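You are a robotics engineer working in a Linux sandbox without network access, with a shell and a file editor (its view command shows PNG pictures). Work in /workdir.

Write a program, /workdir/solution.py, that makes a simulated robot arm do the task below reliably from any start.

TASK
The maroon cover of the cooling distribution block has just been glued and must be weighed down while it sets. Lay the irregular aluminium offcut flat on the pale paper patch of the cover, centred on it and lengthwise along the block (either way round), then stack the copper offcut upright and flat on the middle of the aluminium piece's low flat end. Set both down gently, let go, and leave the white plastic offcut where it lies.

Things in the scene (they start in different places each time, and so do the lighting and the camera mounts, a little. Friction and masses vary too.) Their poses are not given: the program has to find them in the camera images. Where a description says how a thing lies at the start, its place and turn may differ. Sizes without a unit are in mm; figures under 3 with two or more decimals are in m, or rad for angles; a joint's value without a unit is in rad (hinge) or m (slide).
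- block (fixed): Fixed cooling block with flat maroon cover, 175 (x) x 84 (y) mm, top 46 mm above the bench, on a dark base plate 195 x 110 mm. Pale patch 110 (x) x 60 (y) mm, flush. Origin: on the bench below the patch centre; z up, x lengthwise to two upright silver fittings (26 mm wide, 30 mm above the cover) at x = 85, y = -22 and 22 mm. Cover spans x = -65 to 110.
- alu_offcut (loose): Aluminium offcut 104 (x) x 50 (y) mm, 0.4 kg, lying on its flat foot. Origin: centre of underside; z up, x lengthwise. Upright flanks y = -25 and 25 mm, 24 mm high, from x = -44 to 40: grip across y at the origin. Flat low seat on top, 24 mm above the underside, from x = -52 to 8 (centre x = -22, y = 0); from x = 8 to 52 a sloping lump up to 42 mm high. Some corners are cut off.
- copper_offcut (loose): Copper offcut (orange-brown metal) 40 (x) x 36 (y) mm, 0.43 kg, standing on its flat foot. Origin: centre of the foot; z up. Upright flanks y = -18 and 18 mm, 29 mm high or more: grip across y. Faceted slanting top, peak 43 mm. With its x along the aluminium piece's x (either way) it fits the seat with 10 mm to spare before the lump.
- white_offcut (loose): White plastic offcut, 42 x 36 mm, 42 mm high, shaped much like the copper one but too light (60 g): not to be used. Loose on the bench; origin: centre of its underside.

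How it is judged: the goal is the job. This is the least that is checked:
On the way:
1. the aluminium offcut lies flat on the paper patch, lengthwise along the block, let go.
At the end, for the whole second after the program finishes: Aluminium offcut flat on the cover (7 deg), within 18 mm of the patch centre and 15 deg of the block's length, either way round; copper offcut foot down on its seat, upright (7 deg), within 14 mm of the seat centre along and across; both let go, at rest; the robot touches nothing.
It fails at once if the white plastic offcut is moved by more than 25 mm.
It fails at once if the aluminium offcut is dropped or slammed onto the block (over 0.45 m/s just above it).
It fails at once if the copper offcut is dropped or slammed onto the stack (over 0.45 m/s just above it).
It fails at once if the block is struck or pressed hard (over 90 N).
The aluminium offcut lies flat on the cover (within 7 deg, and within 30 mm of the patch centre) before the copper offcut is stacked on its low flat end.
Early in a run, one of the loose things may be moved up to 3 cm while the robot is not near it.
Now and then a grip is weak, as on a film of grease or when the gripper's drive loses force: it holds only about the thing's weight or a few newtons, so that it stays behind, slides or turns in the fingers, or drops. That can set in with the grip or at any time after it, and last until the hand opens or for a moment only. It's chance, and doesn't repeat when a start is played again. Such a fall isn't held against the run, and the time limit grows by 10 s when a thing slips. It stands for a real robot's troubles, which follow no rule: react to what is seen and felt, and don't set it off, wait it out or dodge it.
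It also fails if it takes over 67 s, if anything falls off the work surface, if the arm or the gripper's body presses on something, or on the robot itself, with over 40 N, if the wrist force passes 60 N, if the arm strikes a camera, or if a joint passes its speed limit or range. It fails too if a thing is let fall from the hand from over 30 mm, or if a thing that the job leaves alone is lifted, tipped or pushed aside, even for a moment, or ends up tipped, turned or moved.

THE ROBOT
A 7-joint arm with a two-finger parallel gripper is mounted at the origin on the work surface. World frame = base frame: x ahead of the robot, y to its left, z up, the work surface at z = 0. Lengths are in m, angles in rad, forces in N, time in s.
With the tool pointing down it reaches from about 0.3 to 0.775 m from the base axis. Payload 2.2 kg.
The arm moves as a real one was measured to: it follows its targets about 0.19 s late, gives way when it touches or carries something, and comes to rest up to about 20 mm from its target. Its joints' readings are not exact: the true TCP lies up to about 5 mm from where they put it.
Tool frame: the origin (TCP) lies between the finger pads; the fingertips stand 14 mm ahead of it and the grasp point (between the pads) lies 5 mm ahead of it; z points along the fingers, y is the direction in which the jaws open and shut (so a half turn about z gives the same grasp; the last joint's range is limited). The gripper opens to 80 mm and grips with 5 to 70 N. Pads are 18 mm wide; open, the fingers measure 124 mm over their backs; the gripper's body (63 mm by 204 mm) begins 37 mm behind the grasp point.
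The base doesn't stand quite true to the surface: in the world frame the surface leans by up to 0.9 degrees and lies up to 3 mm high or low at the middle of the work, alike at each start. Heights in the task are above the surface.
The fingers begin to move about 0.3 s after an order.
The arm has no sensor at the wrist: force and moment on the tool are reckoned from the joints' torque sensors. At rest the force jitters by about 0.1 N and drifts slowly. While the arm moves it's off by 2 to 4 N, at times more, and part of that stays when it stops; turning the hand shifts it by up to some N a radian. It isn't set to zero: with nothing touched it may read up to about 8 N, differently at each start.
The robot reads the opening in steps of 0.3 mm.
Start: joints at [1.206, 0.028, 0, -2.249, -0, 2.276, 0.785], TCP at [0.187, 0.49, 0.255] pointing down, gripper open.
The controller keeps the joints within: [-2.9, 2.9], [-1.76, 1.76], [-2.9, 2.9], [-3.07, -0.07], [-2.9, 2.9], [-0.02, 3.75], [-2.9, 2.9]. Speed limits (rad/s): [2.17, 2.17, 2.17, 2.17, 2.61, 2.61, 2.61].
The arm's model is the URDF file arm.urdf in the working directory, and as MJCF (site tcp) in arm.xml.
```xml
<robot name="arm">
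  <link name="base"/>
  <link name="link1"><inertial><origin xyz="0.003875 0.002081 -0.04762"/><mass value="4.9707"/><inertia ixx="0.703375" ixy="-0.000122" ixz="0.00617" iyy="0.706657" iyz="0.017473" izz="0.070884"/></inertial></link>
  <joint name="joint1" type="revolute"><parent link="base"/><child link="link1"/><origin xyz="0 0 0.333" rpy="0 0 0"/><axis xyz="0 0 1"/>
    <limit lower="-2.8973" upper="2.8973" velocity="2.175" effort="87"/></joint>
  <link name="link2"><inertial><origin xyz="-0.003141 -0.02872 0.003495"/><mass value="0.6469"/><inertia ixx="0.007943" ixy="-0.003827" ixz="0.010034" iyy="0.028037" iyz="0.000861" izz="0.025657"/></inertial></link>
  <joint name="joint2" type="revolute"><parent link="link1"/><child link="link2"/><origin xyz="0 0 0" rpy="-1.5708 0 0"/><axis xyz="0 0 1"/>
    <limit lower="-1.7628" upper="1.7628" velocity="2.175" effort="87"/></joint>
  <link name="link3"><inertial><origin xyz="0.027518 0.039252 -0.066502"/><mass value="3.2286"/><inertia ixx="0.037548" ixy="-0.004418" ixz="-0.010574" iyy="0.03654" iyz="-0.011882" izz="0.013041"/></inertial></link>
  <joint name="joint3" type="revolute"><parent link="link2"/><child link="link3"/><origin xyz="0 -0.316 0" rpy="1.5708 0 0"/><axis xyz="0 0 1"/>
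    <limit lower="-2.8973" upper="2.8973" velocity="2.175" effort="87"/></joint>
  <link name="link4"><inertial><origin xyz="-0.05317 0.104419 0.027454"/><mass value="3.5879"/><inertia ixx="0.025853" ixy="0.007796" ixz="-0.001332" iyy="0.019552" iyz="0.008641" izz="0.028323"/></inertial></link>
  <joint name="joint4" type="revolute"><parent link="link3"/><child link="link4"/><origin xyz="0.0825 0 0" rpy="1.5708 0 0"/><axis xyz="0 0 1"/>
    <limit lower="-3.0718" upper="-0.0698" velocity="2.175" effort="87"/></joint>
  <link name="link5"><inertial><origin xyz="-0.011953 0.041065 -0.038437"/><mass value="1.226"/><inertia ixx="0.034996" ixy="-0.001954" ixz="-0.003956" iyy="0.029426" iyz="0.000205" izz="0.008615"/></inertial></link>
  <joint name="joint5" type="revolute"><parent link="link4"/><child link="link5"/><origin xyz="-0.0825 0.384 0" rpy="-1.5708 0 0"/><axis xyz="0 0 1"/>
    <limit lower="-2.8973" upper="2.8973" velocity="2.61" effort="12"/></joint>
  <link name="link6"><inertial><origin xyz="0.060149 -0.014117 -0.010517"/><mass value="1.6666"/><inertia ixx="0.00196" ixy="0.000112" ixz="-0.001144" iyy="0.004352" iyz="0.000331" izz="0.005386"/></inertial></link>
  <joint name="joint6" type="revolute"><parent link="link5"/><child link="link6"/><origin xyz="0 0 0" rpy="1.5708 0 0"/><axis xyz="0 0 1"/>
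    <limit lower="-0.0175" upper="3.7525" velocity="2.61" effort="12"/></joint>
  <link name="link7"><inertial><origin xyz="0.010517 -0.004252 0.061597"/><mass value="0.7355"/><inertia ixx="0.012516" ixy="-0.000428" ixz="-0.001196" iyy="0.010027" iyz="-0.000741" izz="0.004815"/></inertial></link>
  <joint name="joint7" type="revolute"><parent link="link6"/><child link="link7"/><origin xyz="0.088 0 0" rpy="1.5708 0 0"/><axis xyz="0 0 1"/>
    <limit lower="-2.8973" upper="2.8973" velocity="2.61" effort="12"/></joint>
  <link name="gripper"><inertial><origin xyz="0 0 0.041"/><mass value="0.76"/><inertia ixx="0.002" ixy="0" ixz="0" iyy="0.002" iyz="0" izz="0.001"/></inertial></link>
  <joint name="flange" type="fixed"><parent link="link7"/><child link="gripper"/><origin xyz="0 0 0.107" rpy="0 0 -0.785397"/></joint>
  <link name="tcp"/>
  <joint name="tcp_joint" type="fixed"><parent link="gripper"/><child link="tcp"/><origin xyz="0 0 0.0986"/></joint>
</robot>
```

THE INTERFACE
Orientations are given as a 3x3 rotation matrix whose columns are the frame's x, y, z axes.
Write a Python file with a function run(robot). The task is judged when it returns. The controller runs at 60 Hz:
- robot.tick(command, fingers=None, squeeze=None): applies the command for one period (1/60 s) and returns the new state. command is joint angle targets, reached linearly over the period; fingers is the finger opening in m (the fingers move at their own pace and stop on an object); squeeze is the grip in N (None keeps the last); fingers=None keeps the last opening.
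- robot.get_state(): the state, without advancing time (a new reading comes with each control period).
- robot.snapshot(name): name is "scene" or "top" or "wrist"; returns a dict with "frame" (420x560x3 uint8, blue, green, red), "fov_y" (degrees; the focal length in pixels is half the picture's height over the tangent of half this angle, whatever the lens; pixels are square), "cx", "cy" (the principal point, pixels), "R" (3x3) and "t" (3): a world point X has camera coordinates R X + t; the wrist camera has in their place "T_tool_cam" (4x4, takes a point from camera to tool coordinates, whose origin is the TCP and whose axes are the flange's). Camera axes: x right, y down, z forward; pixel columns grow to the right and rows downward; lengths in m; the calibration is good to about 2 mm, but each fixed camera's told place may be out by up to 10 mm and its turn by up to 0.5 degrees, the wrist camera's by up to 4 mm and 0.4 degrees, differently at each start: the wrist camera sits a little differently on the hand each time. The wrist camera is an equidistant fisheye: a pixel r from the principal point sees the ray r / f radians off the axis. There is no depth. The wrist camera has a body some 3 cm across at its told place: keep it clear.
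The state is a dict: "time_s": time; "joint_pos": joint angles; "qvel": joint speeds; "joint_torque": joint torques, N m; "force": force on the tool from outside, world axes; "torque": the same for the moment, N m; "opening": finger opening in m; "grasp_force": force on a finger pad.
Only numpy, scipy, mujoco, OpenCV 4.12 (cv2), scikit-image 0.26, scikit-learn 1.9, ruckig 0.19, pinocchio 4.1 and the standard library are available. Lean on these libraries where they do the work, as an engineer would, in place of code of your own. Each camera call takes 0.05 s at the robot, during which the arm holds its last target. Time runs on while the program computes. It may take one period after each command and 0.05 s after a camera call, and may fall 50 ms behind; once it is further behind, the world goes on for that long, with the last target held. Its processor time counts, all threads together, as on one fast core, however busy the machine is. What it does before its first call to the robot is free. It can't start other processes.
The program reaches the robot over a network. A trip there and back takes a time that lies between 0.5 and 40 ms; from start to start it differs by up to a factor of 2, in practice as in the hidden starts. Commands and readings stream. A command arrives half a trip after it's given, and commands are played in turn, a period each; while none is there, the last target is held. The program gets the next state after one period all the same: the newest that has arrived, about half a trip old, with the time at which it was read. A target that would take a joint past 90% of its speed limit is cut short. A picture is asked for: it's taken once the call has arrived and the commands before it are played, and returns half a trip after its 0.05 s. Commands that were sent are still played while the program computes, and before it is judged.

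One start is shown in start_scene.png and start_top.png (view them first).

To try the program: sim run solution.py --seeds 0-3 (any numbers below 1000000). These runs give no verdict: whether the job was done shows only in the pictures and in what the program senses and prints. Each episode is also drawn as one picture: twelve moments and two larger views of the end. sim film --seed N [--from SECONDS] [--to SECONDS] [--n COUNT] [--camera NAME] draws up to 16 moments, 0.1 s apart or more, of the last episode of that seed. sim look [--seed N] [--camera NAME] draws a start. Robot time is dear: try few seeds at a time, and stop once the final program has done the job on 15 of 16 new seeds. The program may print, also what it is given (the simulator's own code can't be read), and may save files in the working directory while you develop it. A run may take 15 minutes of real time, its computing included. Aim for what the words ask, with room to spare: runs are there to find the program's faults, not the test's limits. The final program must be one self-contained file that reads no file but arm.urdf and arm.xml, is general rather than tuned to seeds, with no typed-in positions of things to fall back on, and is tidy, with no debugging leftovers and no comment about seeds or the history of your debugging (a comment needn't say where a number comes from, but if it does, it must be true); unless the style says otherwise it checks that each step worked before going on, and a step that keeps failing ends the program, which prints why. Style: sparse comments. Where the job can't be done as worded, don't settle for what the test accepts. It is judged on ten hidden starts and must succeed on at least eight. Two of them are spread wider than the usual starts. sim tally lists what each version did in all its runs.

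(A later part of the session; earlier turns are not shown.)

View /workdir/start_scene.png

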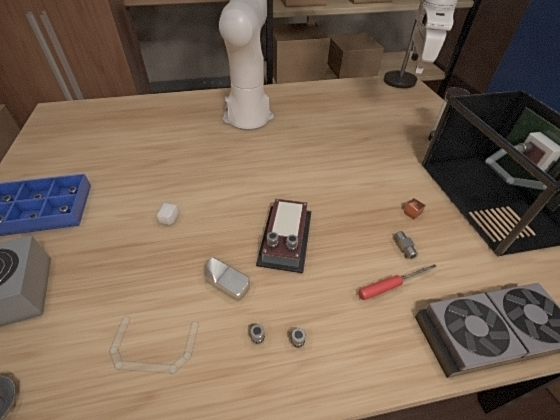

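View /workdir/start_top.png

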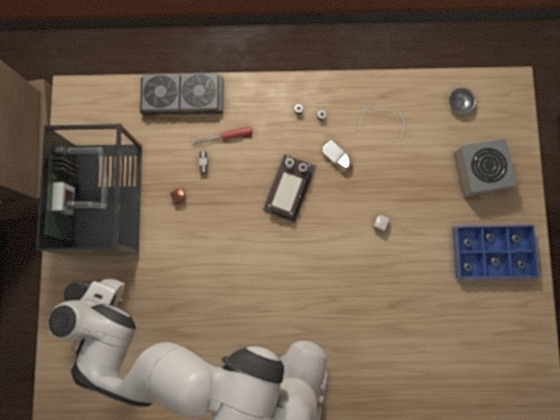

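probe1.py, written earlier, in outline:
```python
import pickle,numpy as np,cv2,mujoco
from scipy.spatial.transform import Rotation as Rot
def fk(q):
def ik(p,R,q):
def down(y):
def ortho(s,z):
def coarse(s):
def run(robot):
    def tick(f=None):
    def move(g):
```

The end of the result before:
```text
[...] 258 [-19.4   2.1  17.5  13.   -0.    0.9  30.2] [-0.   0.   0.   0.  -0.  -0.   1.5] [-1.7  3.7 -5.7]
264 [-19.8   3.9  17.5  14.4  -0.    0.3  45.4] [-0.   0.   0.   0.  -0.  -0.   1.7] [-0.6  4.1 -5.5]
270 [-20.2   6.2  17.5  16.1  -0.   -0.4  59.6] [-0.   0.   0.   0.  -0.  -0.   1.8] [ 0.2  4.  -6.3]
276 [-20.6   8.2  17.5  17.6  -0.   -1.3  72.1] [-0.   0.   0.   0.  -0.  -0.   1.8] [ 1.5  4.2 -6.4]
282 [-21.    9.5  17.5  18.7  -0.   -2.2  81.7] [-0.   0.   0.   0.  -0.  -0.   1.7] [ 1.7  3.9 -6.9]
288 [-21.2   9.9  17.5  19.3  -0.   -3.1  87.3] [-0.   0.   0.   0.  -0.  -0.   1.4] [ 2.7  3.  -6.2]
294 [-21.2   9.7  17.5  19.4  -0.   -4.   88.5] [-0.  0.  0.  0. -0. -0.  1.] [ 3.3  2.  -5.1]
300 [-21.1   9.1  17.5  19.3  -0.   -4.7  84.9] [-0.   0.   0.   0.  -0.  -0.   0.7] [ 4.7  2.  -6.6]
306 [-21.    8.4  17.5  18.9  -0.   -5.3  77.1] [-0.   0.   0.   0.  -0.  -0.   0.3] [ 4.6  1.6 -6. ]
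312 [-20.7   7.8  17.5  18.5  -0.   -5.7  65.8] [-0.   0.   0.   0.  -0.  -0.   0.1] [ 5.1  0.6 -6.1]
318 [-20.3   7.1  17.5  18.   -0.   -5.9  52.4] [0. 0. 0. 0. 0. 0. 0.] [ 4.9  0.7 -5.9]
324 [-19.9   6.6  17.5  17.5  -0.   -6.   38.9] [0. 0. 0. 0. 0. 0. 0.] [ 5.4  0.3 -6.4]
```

```bash
cd /workdir; cat > idn.py <<'E'
import pickle,numpy as np,mujoco
from probe1 import M,D,fk
from scipy.signal import savgol_filter as sg
np.set_printoptions(precision=2,suppress=True,linewidth=150)
S,o,log,shots=pickle.load(open('d/p1_83281467.pkl','rb'))
c=np.array([l[0] for l in log]);q=np.array([l[1]['joint_pos'] for l in log]);v=np.array([l[1]['qvel'] for l in log])
a=sg(v,7,2,deriv=1,delta=1/60,axis=0)
Js=[];tau=[]
M.opt.gravity[:]=0
for i in range(len(q)):
    D.qpos[:]=q[i];D.qvel[:]=v[i];mujoco.mj_forward(M,D);D.qacc[:]=a[i];mujoco.mj_inverse(M,D);tau.append(D.qfrc_inverse.copy())
    J=np.zeros((6,7));mujoco.mj_jacSite(M,D,J[:3],J[3:],0);Js.append(J)
for d in range(0,8):
    A=[];b=[]
    for i in range(10,len(q)):
        e=c[i-d]-q[i];J=Js[i];P=J[:3].T@J[:3];Q=J[3:].T@J[3:]
        R=np.c_[np.diag(e),P@e,Q@e,-np.diag(v[i]),-P@v[i],-Q@v[i],-np.diag(np.sign(v[i])),np.eye(7)]
        k=np.abs(v[i])>.02;A.append(R[k]);b.append(tau[i][k])
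    A=np.vstack(A);b=np.concatenate(b)
    kq=np.array([40,30,50,25,35,25,10.]);y=-A[:,:7]@kq;B=np.c_[A[:,7:],-b]
    x=np.linalg.lstsq(B,y,rcond=None)[0];print(d,np.std(B@x-y).round(3),'Kx',x[:2],'D',x[2:11],'f',x[11:18],'b',x[18:25],'m',x[25])
E
python3 idn.py
```

```text
0 0.593 Kx [16.17 -5.6 ] D [ 8.4   5.87 20.81  6.51  0.    5.42  2.07  1.82 -1.15] f [ 0.35  1.15 -1.11  0.75 -0.    0.5   0.1 ] b [ 0.45  0.54 -1.18  0.11  0.    0.26 -0.01] m 0.6030184748577686
1 0.52 Kx [33.28 -4.96] D [ 7.93  5.75 17.74  6.37 -0.    4.99  1.95  4.13 -0.96] f [ 0.38  1.1  -0.82  0.73 -0.    0.51  0.11] b [ 0.44  0.61 -1.04  0.05  0.    0.24 -0.01] m 0.5954485842990741
2 0.447 Kx [57.46 -3.98] D [ 7.44  5.61 14.92  6.24  0.    4.49  1.82  7.04 -0.72] f [ 0.42  1.05 -0.54  0.73  0.    0.52  0.13] b [ 0.43  0.7  -0.9  -0.03  0.    0.21 -0.01] m 0.5994119986372927
3 0.374 Kx [90.2  -2.36] D [ 6.92  5.49 12.5   6.1   0.    3.89  1.68 10.42 -0.39] f [ 0.48  1.   -0.27  0.74  0.    0.55  0.16] b [ 0.41  0.83 -0.76 -0.13  0.    0.17 -0.01] m 0.614116965788183
4 0.3 Kx [129.92   0.39] D [ 6.37  5.4  10.64  5.96 -0.    3.2   1.52 13.64  0.07] f [ 0.54  0.96 -0.03  0.76 -0.    0.59  0.22] b [ 0.39  0.99 -0.65 -0.25 -0.    0.1  -0.02] m 0.6317680946869316
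5 0.226 Kx [167.67   4.71] D [ 5.8   5.37  9.53  5.76 -0.    2.47  1.34 15.37  0.68] f [0.6  0.92 0.15 0.78 0.   0.65 0.3 ] b [ 0.37  1.14 -0.56 -0.36 -0.    0.04 -0.02] m 0.6319510868244282
6 0.163 Kx [181.66   8.64] D [ 5.21  5.32  9.59  5.43  0.    1.88  1.15 13.69  1.12] f [0.61 0.86 0.21 0.77 0.   0.7  0.38] b [ 0.34  1.2  -0.53 -0.39  0.    0.01 -0.03] m 0.5713232723347812
7 0.141 Kx [148.93   6.44] D [ 4.68  5.07 10.98  4.96 -0.    1.71  1.01  8.1   0.72] f [ 0.56  0.74  0.15  0.74 -0.    0.66  0.33] b [ 0.32  1.05 -0.54 -0.27 -0.    0.07 -0.02] m 0.41562793977708573
```

```bash
cd /workdir; cat > plant.py <<'E'
import pickle,numpy as np,mujoco
class Plant:
    def __init__(s,x,q0):
        s.M=M=mujoco.MjModel.from_xml_path('arm.xml');s.D=mujoco.MjData(M);M.opt.gravity[:]=0;M.opt.timestep=1/240
        p=np.exp(x[:25]);s.kq=p[:7];M.dof_damping[:]=p[7:14];M.dof_frictionloss[:]=p[14:21]
        M.dof_solimp[:,:2]=.9999;M.dof_solref[:,0]=.01
        s.kx=np.repeat(p[21:23],3);s.dx=np.repeat(p[23:25],3);s.b=x[25:32];s.delay=x[32]
        s.D.qpos[:]=q0;s.c=[q0]*20;s.J=np.zeros((6,7));s.F=np.zeros(6);mujoco.mj_forward(M,s.D)
    def tick(s,c):
        s.c.append(np.array(c));D=s.D;J=s.J
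        mujoco.mj_jacSite(s.M,D,J[:3],J[3:],0);K=np.diag(s.kq)+J.T*s.kx@J;B=J.T*s.dx@J;b=s.b+J.T@s.F
        for k in range(4):
            t=len(s.c)-2+(k+1)/4-s.delay;i=int(t);u=s.c[i]+(s.c[i+1]-s.c[i])*(t-i)
            D.qfrc_applied[:]=K@(u-D.qpos)-B@D.qvel+b;mujoco.mj_step(s.M,D)
        return D.qpos.copy()
if __name__=='__main__':
    from scipy.optimize import least_squares
    from multiprocessing import Pool
    np.set_printoptions(precision=2,suppress=True,linewidth=150)
    S,o,log,shots=pickle.load(open('d/p1_83281467.pkl','rb'))
    c=np.array([l[0] for l in log]);q=np.array([l[1]['joint_pos'] for l in log])
    x0=np.r_[np.log([40,30,50,25,35,25,10,4,6,5,5,3,2,1,.8,.8,.6,.8,.7,.6,.4,500,15,37,2]),np.zeros(7),5]
    def res(x):
        P=Plant(x,q[0]);return np.r_[(np.array([P.tick(u) for u in c])-q).ravel()*100,(x-x0)*1.]
    def jac(x):
        with Pool(4) as p:r=p.map(res,[x]+list(x+.02*np.eye(33)))
        return (np.array(r[1:])-r[0]).T/.02
    s=least_squares(res,x0,jac,max_nfev=20);x=s.x;p=np.exp(x[:25])
    print(p[:7],p[7:14],p[14:21],p[21:],x[25:],sep='\n');print(s.fun[:-33].reshape(-1,7).std(0)*10);np.save('d/plant.npy',x)
E
export OMP_NUM_THREADS=1; time python3 plant.py
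```

```text
[ 62.72  46.36  53.97  21.65 200.26  35.14  13.41]
[ 8.04  7.75 13.69  5.31  6.21  2.47  1.48]
[1.11 1.45 0.84 0.77 0.58 0.97 0.61]
[303.5   15.77  21.99   1.92]
[ 0.56  1.79 -0.32 -0.59  0.07  0.16 -0.05  6.52]
[1.16 2.42 1.21 1.99 0.34 1.66 2.51]

real	0m23.466s
user	1m11.007s
sys	0m0.735s
```

```bash
cd /workdir; cat > p_head.py <<'E'
"""Weigh down the glued cover: aluminium offcut on the paper patch, copper offcut on its seat.

Poses of things are 4x4 matrices. Hand poses are (x, y, z, yaw, pitch): the jaw axis stays level,
and the fingers point straight down at zero pitch.
"""
from collections import deque
from itertools import product

import cv2
import mujoco
import numpy as np
from scipy.spatial import ConvexHull
from scipy.spatial.transform import Rotation

cv2.setNumThreads(1)
MM = 1e-3
DT = 1 / 60


class Failure(Exception):
    """The job cannot go on."""


class Retry(Exception):
    """A step went wrong and may be tried again."""


# ---------------------------------------------------------------- geometry

def pose(position=(0, 0, 0), turn=(0, 0, 0)):
    """One pose, or a stack of them, from positions and rotation vectors."""
    position, turn = np.broadcast_arrays(np.asarray(position, float), np.asarray(turn, float))
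    T = np.zeros(position.shape[:-1] + (4, 4))
    T[..., :3, :3] = Rotation.from_rotvec(turn.copy()).as_matrix()
    T[..., :3, 3] = position
    T[..., 3, 3] = 1
    return T


def apply(T, points):
    return points @ np.swapaxes(T[..., :3, :3], -1, -2) + T[..., None, :3, 3]


def heading(T):
    return np.arctan2(T[1, 0], T[0, 0])


def tilt(T):
    return np.arccos(np.clip(T[2, 2], -1, 1))


def wrap(angle, period=2 * np.pi):
    return (angle + period / 2) % period - period / 2


def grid(*axes):
    return np.stack(np.meshgrid(*axes, indexing="ij"), -1).reshape(-1, len(axes)).astype(float)


def hand_frame(hand):
    c, s, cp, sp = np.cos(hand[3]), np.sin(hand[3]), np.cos(hand[4]), np.sin(hand[4])
    return np.array([[c * cp, s, c * sp, hand[0]], [s * cp, -c, s * sp, hand[1]],
                     [sp, 0, -cp, hand[2]], [0, 0, 0, 1]])


# ---------------------------------------------------------------- shapes

class Outline:
    """A rim seen from above, anticlockwise, with creases between its corners (mm)."""

    def __init__(self, name, colour, rim, creases=()):
        self.name, self.colour = name, colour
        self.corners = np.array(rim) * MM
        self.edges = np.array([(i, (i + 1) % len(rim)) for i in range(len(rim))] + list(creases))
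        self.side = np.array([1] * len(rim) + [0] * len(creases))

    def seen_from(self, eyes):
        """For each edge: whether it shows, and on which side of it the colour lies."""
        return np.ones(len(self.edges)), self.side


class Solid:
    """A convex body, known by its silhouette (mm)."""

    def __init__(self, name, colour, corners):
        self.name, self.colour = name, colour
        self.corners = np.array(corners) * MM
        hull = ConvexHull(self.corners)
        self.planes = hull.equations
        face_left_of = {}
        for face, (a, b, c) in enumerate(hull.simplices):
            if np.cross(*(self.corners[[b, c]] - self.corners[a])) @ self.planes[face, :3] < 0:
                b, c = c, b
            face_left_of.update({(a, b): face, (b, c): face, (c, a): face})
        rows = np.array([(a, b, face, face_left_of[b, a]) for (a, b), face in face_left_of.items()
                         if a < b and not np.allclose(self.planes[face], self.planes[face_left_of[b, a]])])
        self.edges, self.faces = rows[:, :2], rows[:, 2:]

    def seen_from(self, eyes):
        facing = (eyes @ self.planes.T > 0).astype(np.float32)
        side = facing[:, self.faces[:, 0]] - facing[:, self.faces[:, 1]]
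        return np.abs(side), side


# Sizes are the task's; the cut corners and the facets were measured in wrist pictures.
PATCH = Outline("paper patch", "pale", [(-55, -30, 46), (55, -30, 46), (55, 30, 46), (-55, 30, 46)])
ALU = Outline("aluminium offcut", "grey",
              [(10, 25, 24), (-46, 25, 24), (-52, 19.5, 24), (-52, -12, 24), (-44, -25, 24),
               (10, -25, 24), (18, -20, 33), (50, -15, 42), (48, 8, 41), (22, 18, 35)], [(0, 5)])
COPPER = Solid("copper offcut", "copper",
               [(-20, -18, 0), (-20, 18, 0), (20, 18, 0), (20, -10, 0), (14, -18, 0), (-20, -18, 29),
                (-20, 18, 29), (20, 18, 33.5), (20, -10, 36.5), (14, -18, 35), (4, -2, 43)])
E
cat > p_vis.py <<'E'


# ---------------------------------------------------------------- seeing

def ramp(value, low, high):
    return np.clip((value - low) / (high - low), 0, 1).astype(np.float32)


def log_colour(frame):
    return np.log(cv2.GaussianBlur(frame.astype(np.float32), (0, 0), 0.8) + 4)


def colour_map(colour, image, wood):
    """How well each pixel of a log image suits a colour, 0 to 1, judged against the bench's wood."""
    blue, green, red = cv2.split(image - wood)
    if colour == "copper":
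        return ramp(red - green, 0.04, 0.14) * ramp(green - blue, -0.2, -0.1)
    grey = ramp(blue - red, 0.1, 0.24)
    return grey * ramp(green, -0.7, -0.1) if colour == "pale" else grey


class View:
    """A pinhole picture with its place in the world."""

    def __init__(self, frame, focal, centre, camera, wood=None, valid=None):
        self.image = log_colour(frame)
        self.focal, self.centre = focal, np.array(centre)
        self.camera = camera
        self.valid = np.ones(frame.shape[:2], np.float32) if valid is None else valid
        self.wood = np.median(self.image[::4, ::4][self.valid[::4, ::4] > 0], 0) if wood is None else wood
        self.fields = {}

    def project(self, points, frames=np.eye(4)):
        seen = apply(np.linalg.inv(self.camera) @ frames, points)
        return (self.focal * seen[..., :2] / np.maximum(seen[..., 2:], 0.01) + self.centre).astype(np.float32)

    def plan(self, image, xs, ys, z):
        """The image as a map of the level plane at height z, indexed by x and y."""
        pixels = self.project(grid(xs, ys, [z])).reshape(len(xs), len(ys), 2)
        return cv2.remap(image, pixels, None, cv2.INTER_LINEAR)

    def colour(self, colour):
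        return colour_map(colour, self.image, self.wood)

    def field(self, colour, blur=0):
        """Per pixel: the colour map's gradient and the doubled-angle direction of any edge."""
        if (colour, blur) not in self.fields:
            if blur:
                field = cv2.GaussianBlur(self.field(colour), (0, 0), blur) * float(2.5 * np.hypot(blur, 0.9))
            else:
                layers = cv2.merge([self.colour(colour), self.image[..., 1]])
                cx, gx = cv2.split(cv2.Sobel(layers, -1, 1, 0, scale=1 / 8))
                cy, gy = cv2.split(cv2.Sobel(layers, -1, 0, 1, scale=1 / 8))
                gain = 0.3 / (gx * gx + gy * gy + 0.05 ** 2)
                field = cv2.merge([cx, cy, (gx * gx - gy * gy) * gain, 2 * gx * gy * gain])
                field *= self.valid[..., None]
            self.fields[colour, blur] = field
        return self.fields[colour, blur]

    def match(self, shape, poses, blur):
        """How well the shape's edges lie on the picture's at each pose: about 1 at best."""
        if len(poses) > 4000:
            return np.concatenate([self.match(shape, part, blur) for part in np.array_split(poses, 2)])
        first, second = shape.edges.T
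        pixels = self.project(shape.corners, poses)
        start, span = pixels[:, first], pixels[:, second] - pixels[:, first]
        field = self.field(shape.colour, blur)
        steps = np.linspace(0.1, 0.9, 4 if blur > 3 else 8, dtype=np.float32)
        f = sum(cv2.remap(field, start + s * span, None, cv2.INTER_LINEAR) for s in steps) / len(steps)
        length = np.hypot(span[..., 0], span[..., 1]) + 1e-6
        nx, ny = span[..., 1] / length, -span[..., 0] / length
        eyes = np.einsum("nij,ni->nj", poses[:, :3, :3], self.camera[:3, 3] - poses[:, :3, 3])
        shows, side = shape.seen_from(np.c_[eyes, np.ones(len(eyes))])
        fit = side * (f[..., 0] * nx + f[..., 1] * ny) + f[..., 2] * (nx * nx - ny * ny) + f[..., 3] * 2 * nx * ny
        return (fit * shows * length).sum(1) / (shows * length).sum(1).clip(1) / 2

    def fit(self, shape, guesses, freedom, axes=np.eye(3), keep=40):
        """Climb from the best guesses, coarse to fine. Freedom scales shifts along and turns about the axes."""
        random = np.random.default_rng(0)
        middle = shape.corners.mean(0)
        poses = guesses[np.argsort(-self.match(shape, guesses, 6))[:keep]]
        reach = np.repeat([2 * MM, 0.06], 3) * freedom
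        for blur, scale, rounds, survivors in (4, 1, 3, keep // 2), (2, 0.5, 4, keep // 8), (1, 0.2, 6, 1):
            for _ in range(rounds):
                nudge = random.normal(size=(48, 6)) * reach * scale * np.linspace(0, 1.3, 48)[:, None]
                centred = poses @ pose(middle)
                trials = pose(turn=nudge[:, 3:] @ axes.T) @ centred[:, None]
                trials[..., :3, 3] = centred[:, None, :3, 3] + nudge[:, :3] @ axes.T
                trials = trials @ pose(-middle)
                scores = self.match(shape, trials.reshape(-1, 4, 4), blur).reshape(len(poses), -1)
                poses, best = trials[np.arange(len(poses)), scores.argmax(1)], scores.max(1)
            poses = poses[np.argsort(-best)[:survivors]]
        return poses[0], best.max()


def focal_length(shot):
    return shot["frame"].shape[0] / 2 / np.tan(np.radians(shot["fov_y"]) / 2)


class WristCamera:
    """Straightens the fisheye pictures and masks the hand in them."""

    SIZE = (680, 460)

    def __init__(self, shot):
        self.mount = np.array(shot["T_tool_cam"], float)
        self.focal, self.centre = focal_length(shot), np.array(self.SIZE) / 2
        offset = np.dstack(np.meshgrid(*map(np.arange, self.SIZE))) - self.centre
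        slope = np.linalg.norm(offset, axis=2, keepdims=True) / self.focal + 1e-9
        self.source = (offset * np.arctan(slope) / slope + (shot["cx"], shot["cy"])).astype(np.float32)
        height, width = shot["frame"].shape[:2]
        self.inside = np.all((self.source > 3) & (self.source < (width - 4, height - 25)), 2)
        self.wood = None

    def view(self, shot, tool, opening):
        frame = cv2.remap(shot["frame"], self.source, None, cv2.INTER_LINEAR, borderMode=cv2.BORDER_REPLICATE)
        view = View(frame, self.focal, self.centre, tool @ self.mount, self.wood, self.inside.astype(np.float32))
        self.wood = view.wood
        finger = np.r_[grid((-13, 13), (-4, 18), [17]), grid((-15, 15), (-4, 32), [-35])] * MM + (0, opening / 2, 0)
        for side in -1, 1:
            outline = cv2.convexHull(view.project(finger * (1, side, 1), tool).astype(np.int32))
            cv2.fillConvexPoly(view.valid, outline, 0)
        return view


def scatter(centre, radius, step, yaws, heights):
    """Upright poses on a grid round a point."""
    offsets = np.arange(-radius, radius + step / 2, step)
    cells = grid(centre[0] + offsets, centre[1] + offsets, heights)
    cells = cells[np.linalg.norm(cells[:, :2] - centre[:2], axis=1) <= radius + step / 2]
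    return (pose(cells)[:, None] @ pose(turn=grid([0], [0], yaws))).reshape(-1, 4, 4)


ALL_YAWS = np.arange(24) * np.pi / 12
E
cat p_head.py p_vis.py > t_vis.py; cat > dv.py <<'E'
import numpy as np,cv2
def draw(v,shape,T,txt='',crop=None):
    im=np.clip(np.exp(v.image)-4,0,255);im=(im*(.6+.4*v.valid[...,None])).astype('u1').copy()
    px=v.project(shape.corners,T);sh,_=shape.seen_from((np.linalg.inv(T)@v.camera[:,3])[None])
    for (a,b),s in zip(shape.edges,np.ravel(sh)):
        if s:cv2.line(im,tuple((px[a]*16).astype(int)),tuple((px[b]*16).astype(int)),(0,255,0),1,cv2.LINE_AA,4)
    if crop:im=cv2.getRectSubPix(im,(crop,crop),tuple(map(float,px.mean(0))))
    cv2.putText(im,txt,(3,16),0,.55,(0,255,255),1,cv2.LINE_AA);return im
def mont(ims,n,f='m.png',k=1):
    ims=[cv2.resize(i,None,fx=k,fy=k,interpolation=cv2.INTER_AREA) for i in ims]
    ims=ims+[ims[0]*0]*(-len(ims)%n);cv2.imwrite(f,np.vstack([np.hstack(ims[i:i+n]) for i in range(0,len(ims),n)]))
E
cat > v3.py <<'E'
from t_vis import *;from dv import *;import pickle,time
from probe1 import fk
S,o,log,shots=pickle.load(open('d/p1_83281467.pkl','rb'))
cam=WristCamera(S['wrist']);ims=[]
for n,s,st in shots:
    p,R=fk(st['joint_pos']);T=np.eye(4);T[:3,:3]=R;T[:3,3]=p;t=time.process_time()
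    v=cam.view(s,T,.08);sh=dict(block=PATCH,alu=ALU,cu=COPPER)[n]
    P,sc=v.fit(sh,scatter(o[n][0],.05,.005,ALL_YAWS,[0]),[1,1,1,0,0,1])
    print(n,(P[:3,3]*1e3).round(1),round(heading(P),3),round(sc,2),round(time.process_time()-t,2));ims.append(draw(v,sh,P,'%.2f'%sc,280))
mont(ims,6)
E
OMP_NUM_THREADS=1 python3 v3.py
```

View /workdir/m.png

```text
block [488.9  63.7   5.4] 2.748 0.96 0.13
block [485.6  63.2   4.4] -0.389 0.95 0.1
block [485.2  66.2   4.7] -0.381 0.71 0.09
block [485.4  68.    4.8] 2.755 0.94 0.09
alu [6.189e+02 2.630e+02 3.000e-01] -0.806 0.61 0.12
alu [6.179e+02 2.589e+02 2.000e-01] -0.795 0.62 0.14
alu [ 6.207e+02  2.548e+02 -4.000e-01] -0.795 0.58 0.14
alu [625.4 255.7   0.9] -0.799 0.61 0.13
alu [626.5 259.6   2.2] -0.805 0.64 0.13
alu [625.  262.6   1.6] -0.802 0.57 0.13
alu [624.9 262.2  -0. ] -0.804 0.63 0.14
cu [ 5.526e+02 -1.697e+02  1.000e-01] 1.273 0.67 0.17
cu [ 553.3 -173.    -1.1] 1.277 0.77 0.16
cu [ 550.8 -174.     1. ] 1.281 0.76 0.17
cu [ 5.480e+02 -1.737e+02  4.000e-01] 1.279 0.67 0.17
cu [ 547.1 -171.1    0.9] 1.278 0.7 0.17
cu [ 548.2 -169.     1.1] 1.292 0.75 0.17
cu [ 548.8 -168.     2.1] 1.28 0.76 0.18
```

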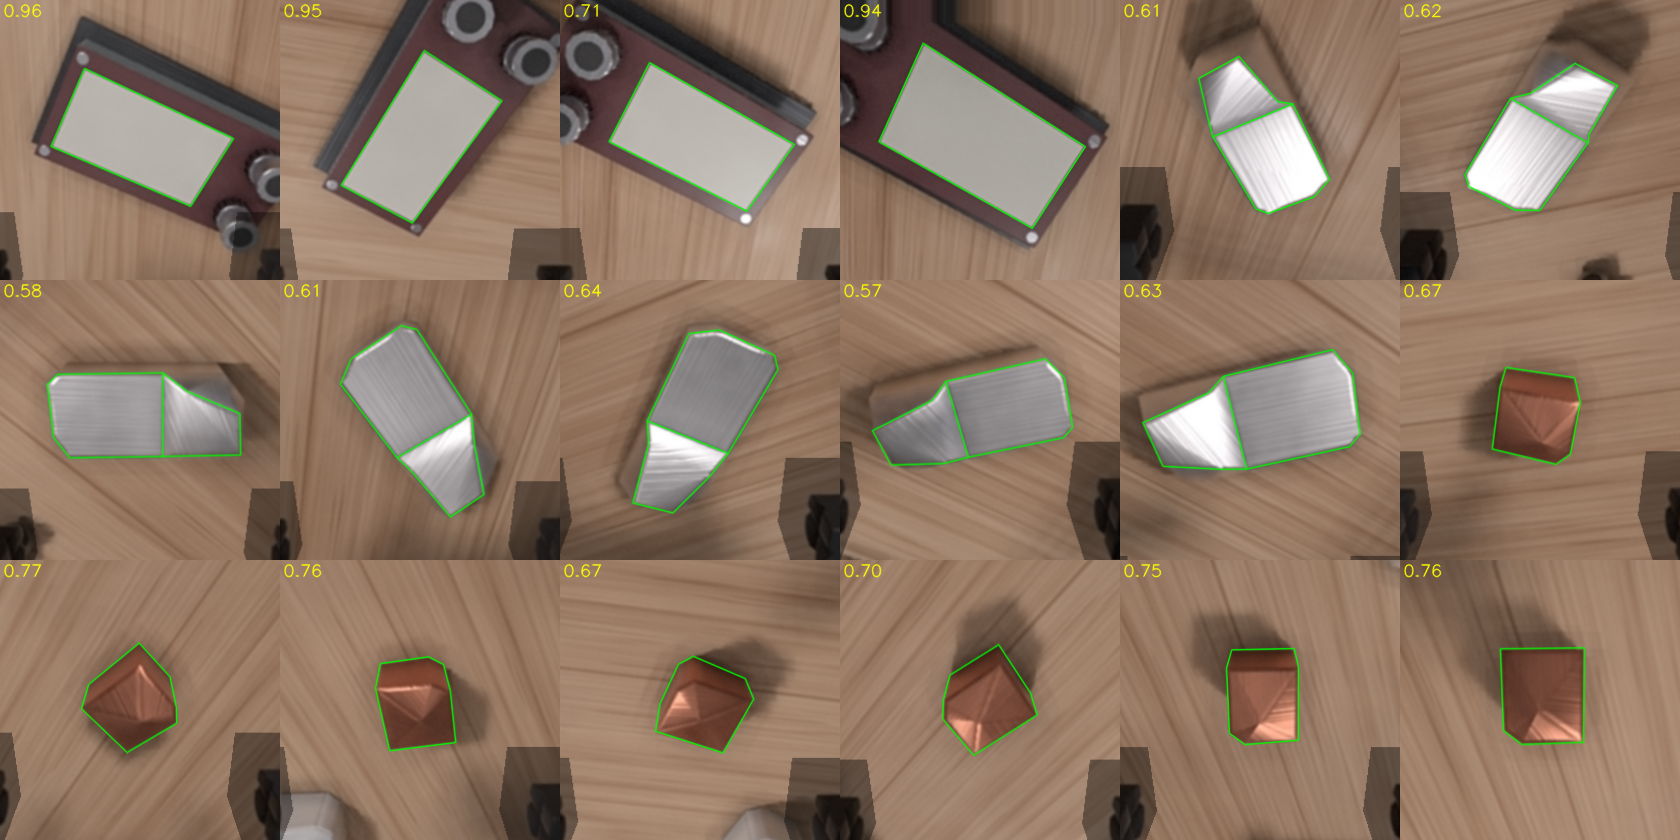

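```bash
cd /workdir; python3 - <<'E'
s=open('p_vis.py').read()
s=s.replace("ramp(green, -0.7, -0.1)","ramp(green, -0.5, 0.1)")
s=s.replace("""                layers = cv2.merge([self.colour(colour), self.image[..., 1]])
""","""                light = np.exp(self.image[..., 1])
                layers = cv2.merge([self.colour(colour), light / cv2.blur(light, (21, 21))])
""")
open('p_vis.py','w').write(s)
E
cat > p_arm.py <<'E'


# ---------------------------------------------------------------- moving

class Kinematics:
    def __init__(self):
        self.model = mujoco.MjModel.from_xml_path("arm.xml")
        self.data = mujoco.MjData(self.model)
        self.low, self.high = self.model.jnt_range.T

    def forward(self, q):
        self.data.qpos[:] = q
        mujoco.mj_kinematics(self.model, self.data)
        T = np.eye(4)
        T[:3, :3], T[:3, 3] = self.data.site_xmat[0].reshape(3, 3), self.data.site_xpos[0]
        return T

    def jacobian(self):
        """At the joint angles last given to forward()."""
        J = np.zeros((6, 7))
        mujoco.mj_comPos(self.model, self.data)
        mujoco.mj_jacSite(self.model, self.data, J[:3], J[3:], 0)
        return J

    def error(self, goal, q):
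        T = self.forward(q)
        return np.r_[goal[:3, 3] - T[:3, 3], cv2.Rodrigues(goal[:3, :3] @ T[:3, :3].T)[0].ravel()]

    def inverse(self, hand, q):
        """The nearest solution that leaves the third joint alone; None if there is none in range."""
        goal = hand_frame(hand)
        for _ in range(25):
            error = self.error(goal, q)
            if np.abs(error).max() < 2e-6:
                return q if np.all((q > self.low + 0.1) & (q < self.high - 0.1)) else None
            J = self.jacobian()
            J[:, 2] = 0
            q = q + np.clip(J.T @ np.linalg.solve(J @ J.T + 1e-6 * np.eye(6), error), -0.3, 0.3)
        return None

    def trace(self, hands, q):
        """Joint angles along a run of hand poses; None if one of them is out of reach."""
        path = []
        for hand in hands:
            q = self.inverse(hand, q)
            if q is None:
                return None
            path.append(q)
        return np.array(path)


class Arm:
    """Follows hand poses, making up for the soft servo's drag, friction and sag."""

    # Rounded from a fit to the arm's recorded motion; the fifth joint's are estimates.
    JOINT_SPRING = np.array([60, 46, 54, 22, 45, 35, 13.4])
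    JOINT_DRAG = np.array([8, 7.7, 10, 5.3, 4, 2.5, 1.5])
    FRICTION = np.array([1.1, 1.45, 0.85, 0.77, 0.6, 0.97, 0.6])
    HAND_SPRING = np.repeat([300, 16], 3)
    HAND_DRAG = np.repeat([22, 1.9], 3)
    LAG = 8
    JOINT_SPEED = np.array([1.3, 1.3, 1.3, 1.3, 1.6, 1.6, 1.8])

    def __init__(self, robot):
        self.robot = robot
        self.kin = Kinematics()
        self.state = robot.get_state()
        self.q = np.array(self.state["joint_pos"])
        T = self.tool()
        self.hand = np.r_[T[:3, 3], heading(T), 0]
        self.q = self.kin.inverse(self.hand, self.q)
        self.history = deque([self.q] * self.LAG, self.LAG)
        self.forces = deque([self.state["force"][2]] * 4, 4)
        self.speed, self.surge, self.rubbing, self.trim = np.zeros((4, 7))
        self.watch = None

    def tool(self):
        return self.kin.forward(self.state["joint_pos"])

    def miss(self):
        return self.kin.error(hand_frame(self.hand), self.state["joint_pos"])

    def push(self):
        """Upward force on the hand, with an unknown offset."""
        return np.mean(self.forces)

    def step(self, hand=None, trim=2.0, trim_height=True, **gripper):
        """One control period. Trim is the rate (1/s) at which the position error is worked off."""
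        hand = self.hand if hand is None else hand
        q = self.kin.inverse(hand, self.q)
        if q is None:
            raise Failure("a move would take the arm out of its reach")
        speed = (q - self.q) / DT
        self.surge += 0.4 * (np.clip((speed - self.speed) / DT, -6, 6) - self.surge)
        self.rubbing = np.clip(self.rubbing + (q - self.q) / 0.001, -1, 1)
        self.hand, self.q, self.speed = hand, q, speed
        self.history.append(q)

        J = self.kin.jacobian()
        spring = np.diag(self.JOINT_SPRING) + J.T * self.HAND_SPRING @ J
        drag = np.diag(self.JOINT_DRAG) + J.T * self.HAND_DRAG @ J
        inertia = np.zeros(7)
        mujoco.mj_forward(self.kin.model, self.kin.data)
        mujoco.mj_mulM(self.kin.model, self.kin.data, inertia, self.surge)
        error = self.history[0] - self.state["joint_pos"]
        if not trim_height:
            give = np.linalg.solve(spring, J[2])
            error -= give * (J[2] @ error) / (J[2] @ give)
        calm = 1 / (1 + np.abs(q - self.history[0]).max() / 0.05)
        self.trim = np.clip(self.trim + trim * calm * DT * spring @ error, -8, 8)
        torque = drag @ speed + 0.8 * inertia + 0.85 * self.FRICTION * self.rubbing + self.trim

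        self.state = self.robot.tick(q + np.linalg.solve(spring, torque), **gripper)
        self.forces.append(self.state["force"][2])
        if self.watch:
            self.watch()

    def wait(self, seconds, **options):
        for _ in range(round(seconds / DT)):
            self.step(**options)

    def brake(self):
        """Come smoothly to rest from whatever motion was cut short."""
        self.kin.forward(self.q)
        twist = self.kin.jacobian() @ self.speed
        rate = np.r_[twist[:3], twist[5], twist[3:] @ hand_frame(self.hand)[:3, 1]]
        for share in np.linspace(1, 0, 12):
            self.step(self.hand + rate * share * DT, trim=0)

    def move(self, *goals, speed=0.5, **options):
        """Straight moves through the goals, each one starting as the one before tails off."""
        legs, hand, q, start, end = [], self.hand, self.q, 0, 0
        for goal in goals:
            path = self.kin.trace(np.linspace(hand, goal, 13), q)
            if path is None:
                raise Failure("a move would take the arm out of its reach")
            distance = np.linalg.norm(goal[:3] - hand[:3])
            sweep = 12 * np.abs(np.diff(path, axis=0)).max(0)
            duration = max(1.7 * distance / speed, np.sqrt(4 * distance), 0.15,
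                           1.7 * (sweep / self.JOINT_SPEED).max(), np.sqrt(sweep.max()))
            if legs:
                start = end - 0.3 * min(duration, legs[-1][1])
            end = start + duration
            legs.append((start, duration, goal - hand))
            hand, q = goal, path[-1]
        origin = self.hand
        for t in np.arange(DT, end + DT, DT):
            self.step(origin + sum(ease((t - t0) / span) * change for t0, span, change in legs), **options)

    def settle(self, tolerance=1.2 * MM, patience=0.8):
        self.wait(self.LAG * DT)
        for _ in range(round(patience / DT)):
            miss = self.miss()
            if np.abs(miss[:3]).max() < tolerance and np.abs(miss[3:]).max() < 0.015:
                break
            self.step(trim=4)

    def lower(self, floor, speed, force):
        """Descend until the hand is pushed back by the force or reaches the floor; True on contact."""
        readings = deque([self.push()], 45)
        rate, arrived = 0, 0
        while arrived < self.LAG:
            left = max(self.hand[2] - floor, 0)
            rate = min(rate + 0.4 * DT, speed, np.sqrt(0.8 * left), left / DT)
            arrived += left < 1e-5
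            self.step(raised(self.hand, -rate * DT), trim_height=False)
            readings.append(self.push())
            if self.push() - min(readings) > force and self.sinking() < 0.5 * speed:
                return True
        return False

    def sinking(self):
        self.tool()
        return -self.kin.jacobian()[2] @ self.state["qvel"]

    def fingers(self, opening, squeeze=None):
        """Work the fingers and wait until they have stopped."""
        self.wait(0.35, trim=0, fingers=opening, squeeze=squeeze)
        recent = deque(maxlen=9)
        for _ in range(120):
            self.step(trim=0)
            recent.append(self.state["opening"])
            if abs(recent[-1] - opening) < 1.5 * MM or len(recent) == recent.maxlen and np.ptp(recent) < 0.4 * MM:
                break


def ease(u):
    u = min(max(u, 0), 1)
    return u * u * (1.5 + 4 * u - 7.5 * u * u + 3 * u ** 3)


def raised(hand, by):
    return hand + (0, 0, by, 0, 0)


def at_height(hand, z):
    return raised(hand, z - hand[2])
E
cat p_head.py p_vis.py p_arm.py > t_vis.py; cat > t_arm.py <<'E'
from t_vis import *;from plant import Plant;import time
np.set_printoptions(precision=1,suppress=True,linewidth=150)
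class R:
    def __init__(s):
        s.q=np.array([1.206,0.028,0,-2.249,0,2.276,.785]);s.P=Plant(np.load('d/plant.npy'),s.q);s.t=0;s.vm=0
    def get_state(s):return dict(joint_pos=s.q,qvel=s.P.D.qvel.copy(),force=np.zeros(3),opening=.08,time_s=s.t)
    def tick(s,c,**k):s.q=s.P.tick(c);s.t+=DT;s.vm=max(s.vm,abs(s.P.D.qvel).max());return s.get_state()
r=R();a=Arm(r);t=time.process_time()
for g in [[.45,.05,.2,1.6,0],[.45,.05,.17,-.4,0],[.6,.25,.13,-.8,0],[.605,.253,.07,-.85,0],[.605,.253,.02,-.85,0],[.605,.253,.12,-.85,0],[.5,.05,.12,.3,0],[.5,.05,.08,.3,0],[.502,.048,.08,.3,0],[.42,-.25,.12,1,0],[.42,-.25,.02,1,0]]:
    a.move(np.array(g));a.wait(8/60);m=a.miss()*1e3;t0=r.t;a.settle();print(round(t0,2),m,round(r.t-t0,2),a.miss()*1e3)
print(r.vm,(time.process_time()-t)/r.t)
E
export OMP_NUM_THREADS=1; python3 t_arm.py; python3 v3.py
```

```text
1.9 [ 0.2  0.9  2.8 -0.2 -3.  -1.2] 0.93 [-1.7  0.7  1.3 -0.3  1.  -1.6]
4.87 [ 2.5  1.4 -3.3  3.   1.5  5.8] 0.92 [ 1.2 -0.6  1.1 -0.2  1.9  6.7]
7.15 [ -3.6  -5.3   1.3  -1.3  -0.9 -12.6] 0.93 [ 0.4  0.4  2.6  4.9 -7.9  2.5]
8.72 [ 9.2  5.1 -2.4  0.2  4.1  0.8] 0.93 [-2.7 -0.9  4.9  2.1 -1.3 -0.3]
10.23 [  1.7  -0.4  -0.1  10.9 -24.3  -1. ] 0.78 [-1.1 -1.   1.1 -0.9  3.7 -0.1]
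11.78 [ 3.9  2.4 -8.  -2.   6.2  1.8] 0.93 [-2.4 -1.2  3.3 -1.3  2.7  0.7]
14.3 [-5.9  1.2  5.1 -3.8 -6.2 -1.6] 0.93 [  2.4  -1.6  -1.9  -2.1   2.1 -12.8]
15.77 [ 1.8  0.6  6.   1.  -4.2 -9.3] 0.93 [-3.1  0.2  2.2  0.1  6.4  2.8]
16.98 [  1.5  -1.5  -0.8   2.1 -11.8   2.6] 0.93 [-1.9 -1.5 -5.1  0.6  3.1  3.2]
19.33 [ 3.7 -0.   0.7 10.4 15.7  9.7] 0.5 [ 1.2  1.2 -0.4  1.1  0.   2. ]
20.6 [-0.3  0.5  8.2 -5.2 -8.6 -2.6] 0.93 [-0.2  0.5 -2.5  1.3  3.2 -1.2]
1.8221787626488746 0.025687694907120674
block [489.   63.5   4.4] -0.394 0.94 0.13
block [485.2  63.1   3.3] -0.389 0.93 0.1
block [485.2  66.5   4.2] -0.384 0.75 0.1
block [485.4  68.1   3.6] 2.757 0.92 0.1
alu [619. 263.   1.] -0.804 0.56 0.14
alu [6.178e+02 2.587e+02 4.000e-01] -0.798 0.56 0.14
alu [ 6.205e+02  2.548e+02 -5.000e-01] -0.798 0.55 0.14
alu [625.3 255.6   0.8] -0.801 0.55 0.14
alu [626.6 259.7   2.2] -0.806 0.6 0.14
alu [624.9 262.5   2. ] -0.802 0.54 0.14
alu [6.249e+02 2.623e+02 2.000e-01] -0.804 0.56 0.14
cu [ 5.527e+02 -1.698e+02 -1.000e-01] 1.273 0.63 0.17
cu [ 553.1 -172.9   -0.8] 1.279 0.69 0.17
cu [ 550.8 -173.9    0.9] 1.278 0.71 0.18
cu [ 547.8 -173.7    0. ] 1.287 0.62 0.17
cu [ 547.  -170.9    0.6] 1.277 0.66 0.17
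cu [ 548.1 -169.3    1.8] 1.293 0.72 0.17
cu [ 548.7 -168.1    2.8] 1.279 0.73 0.17
```

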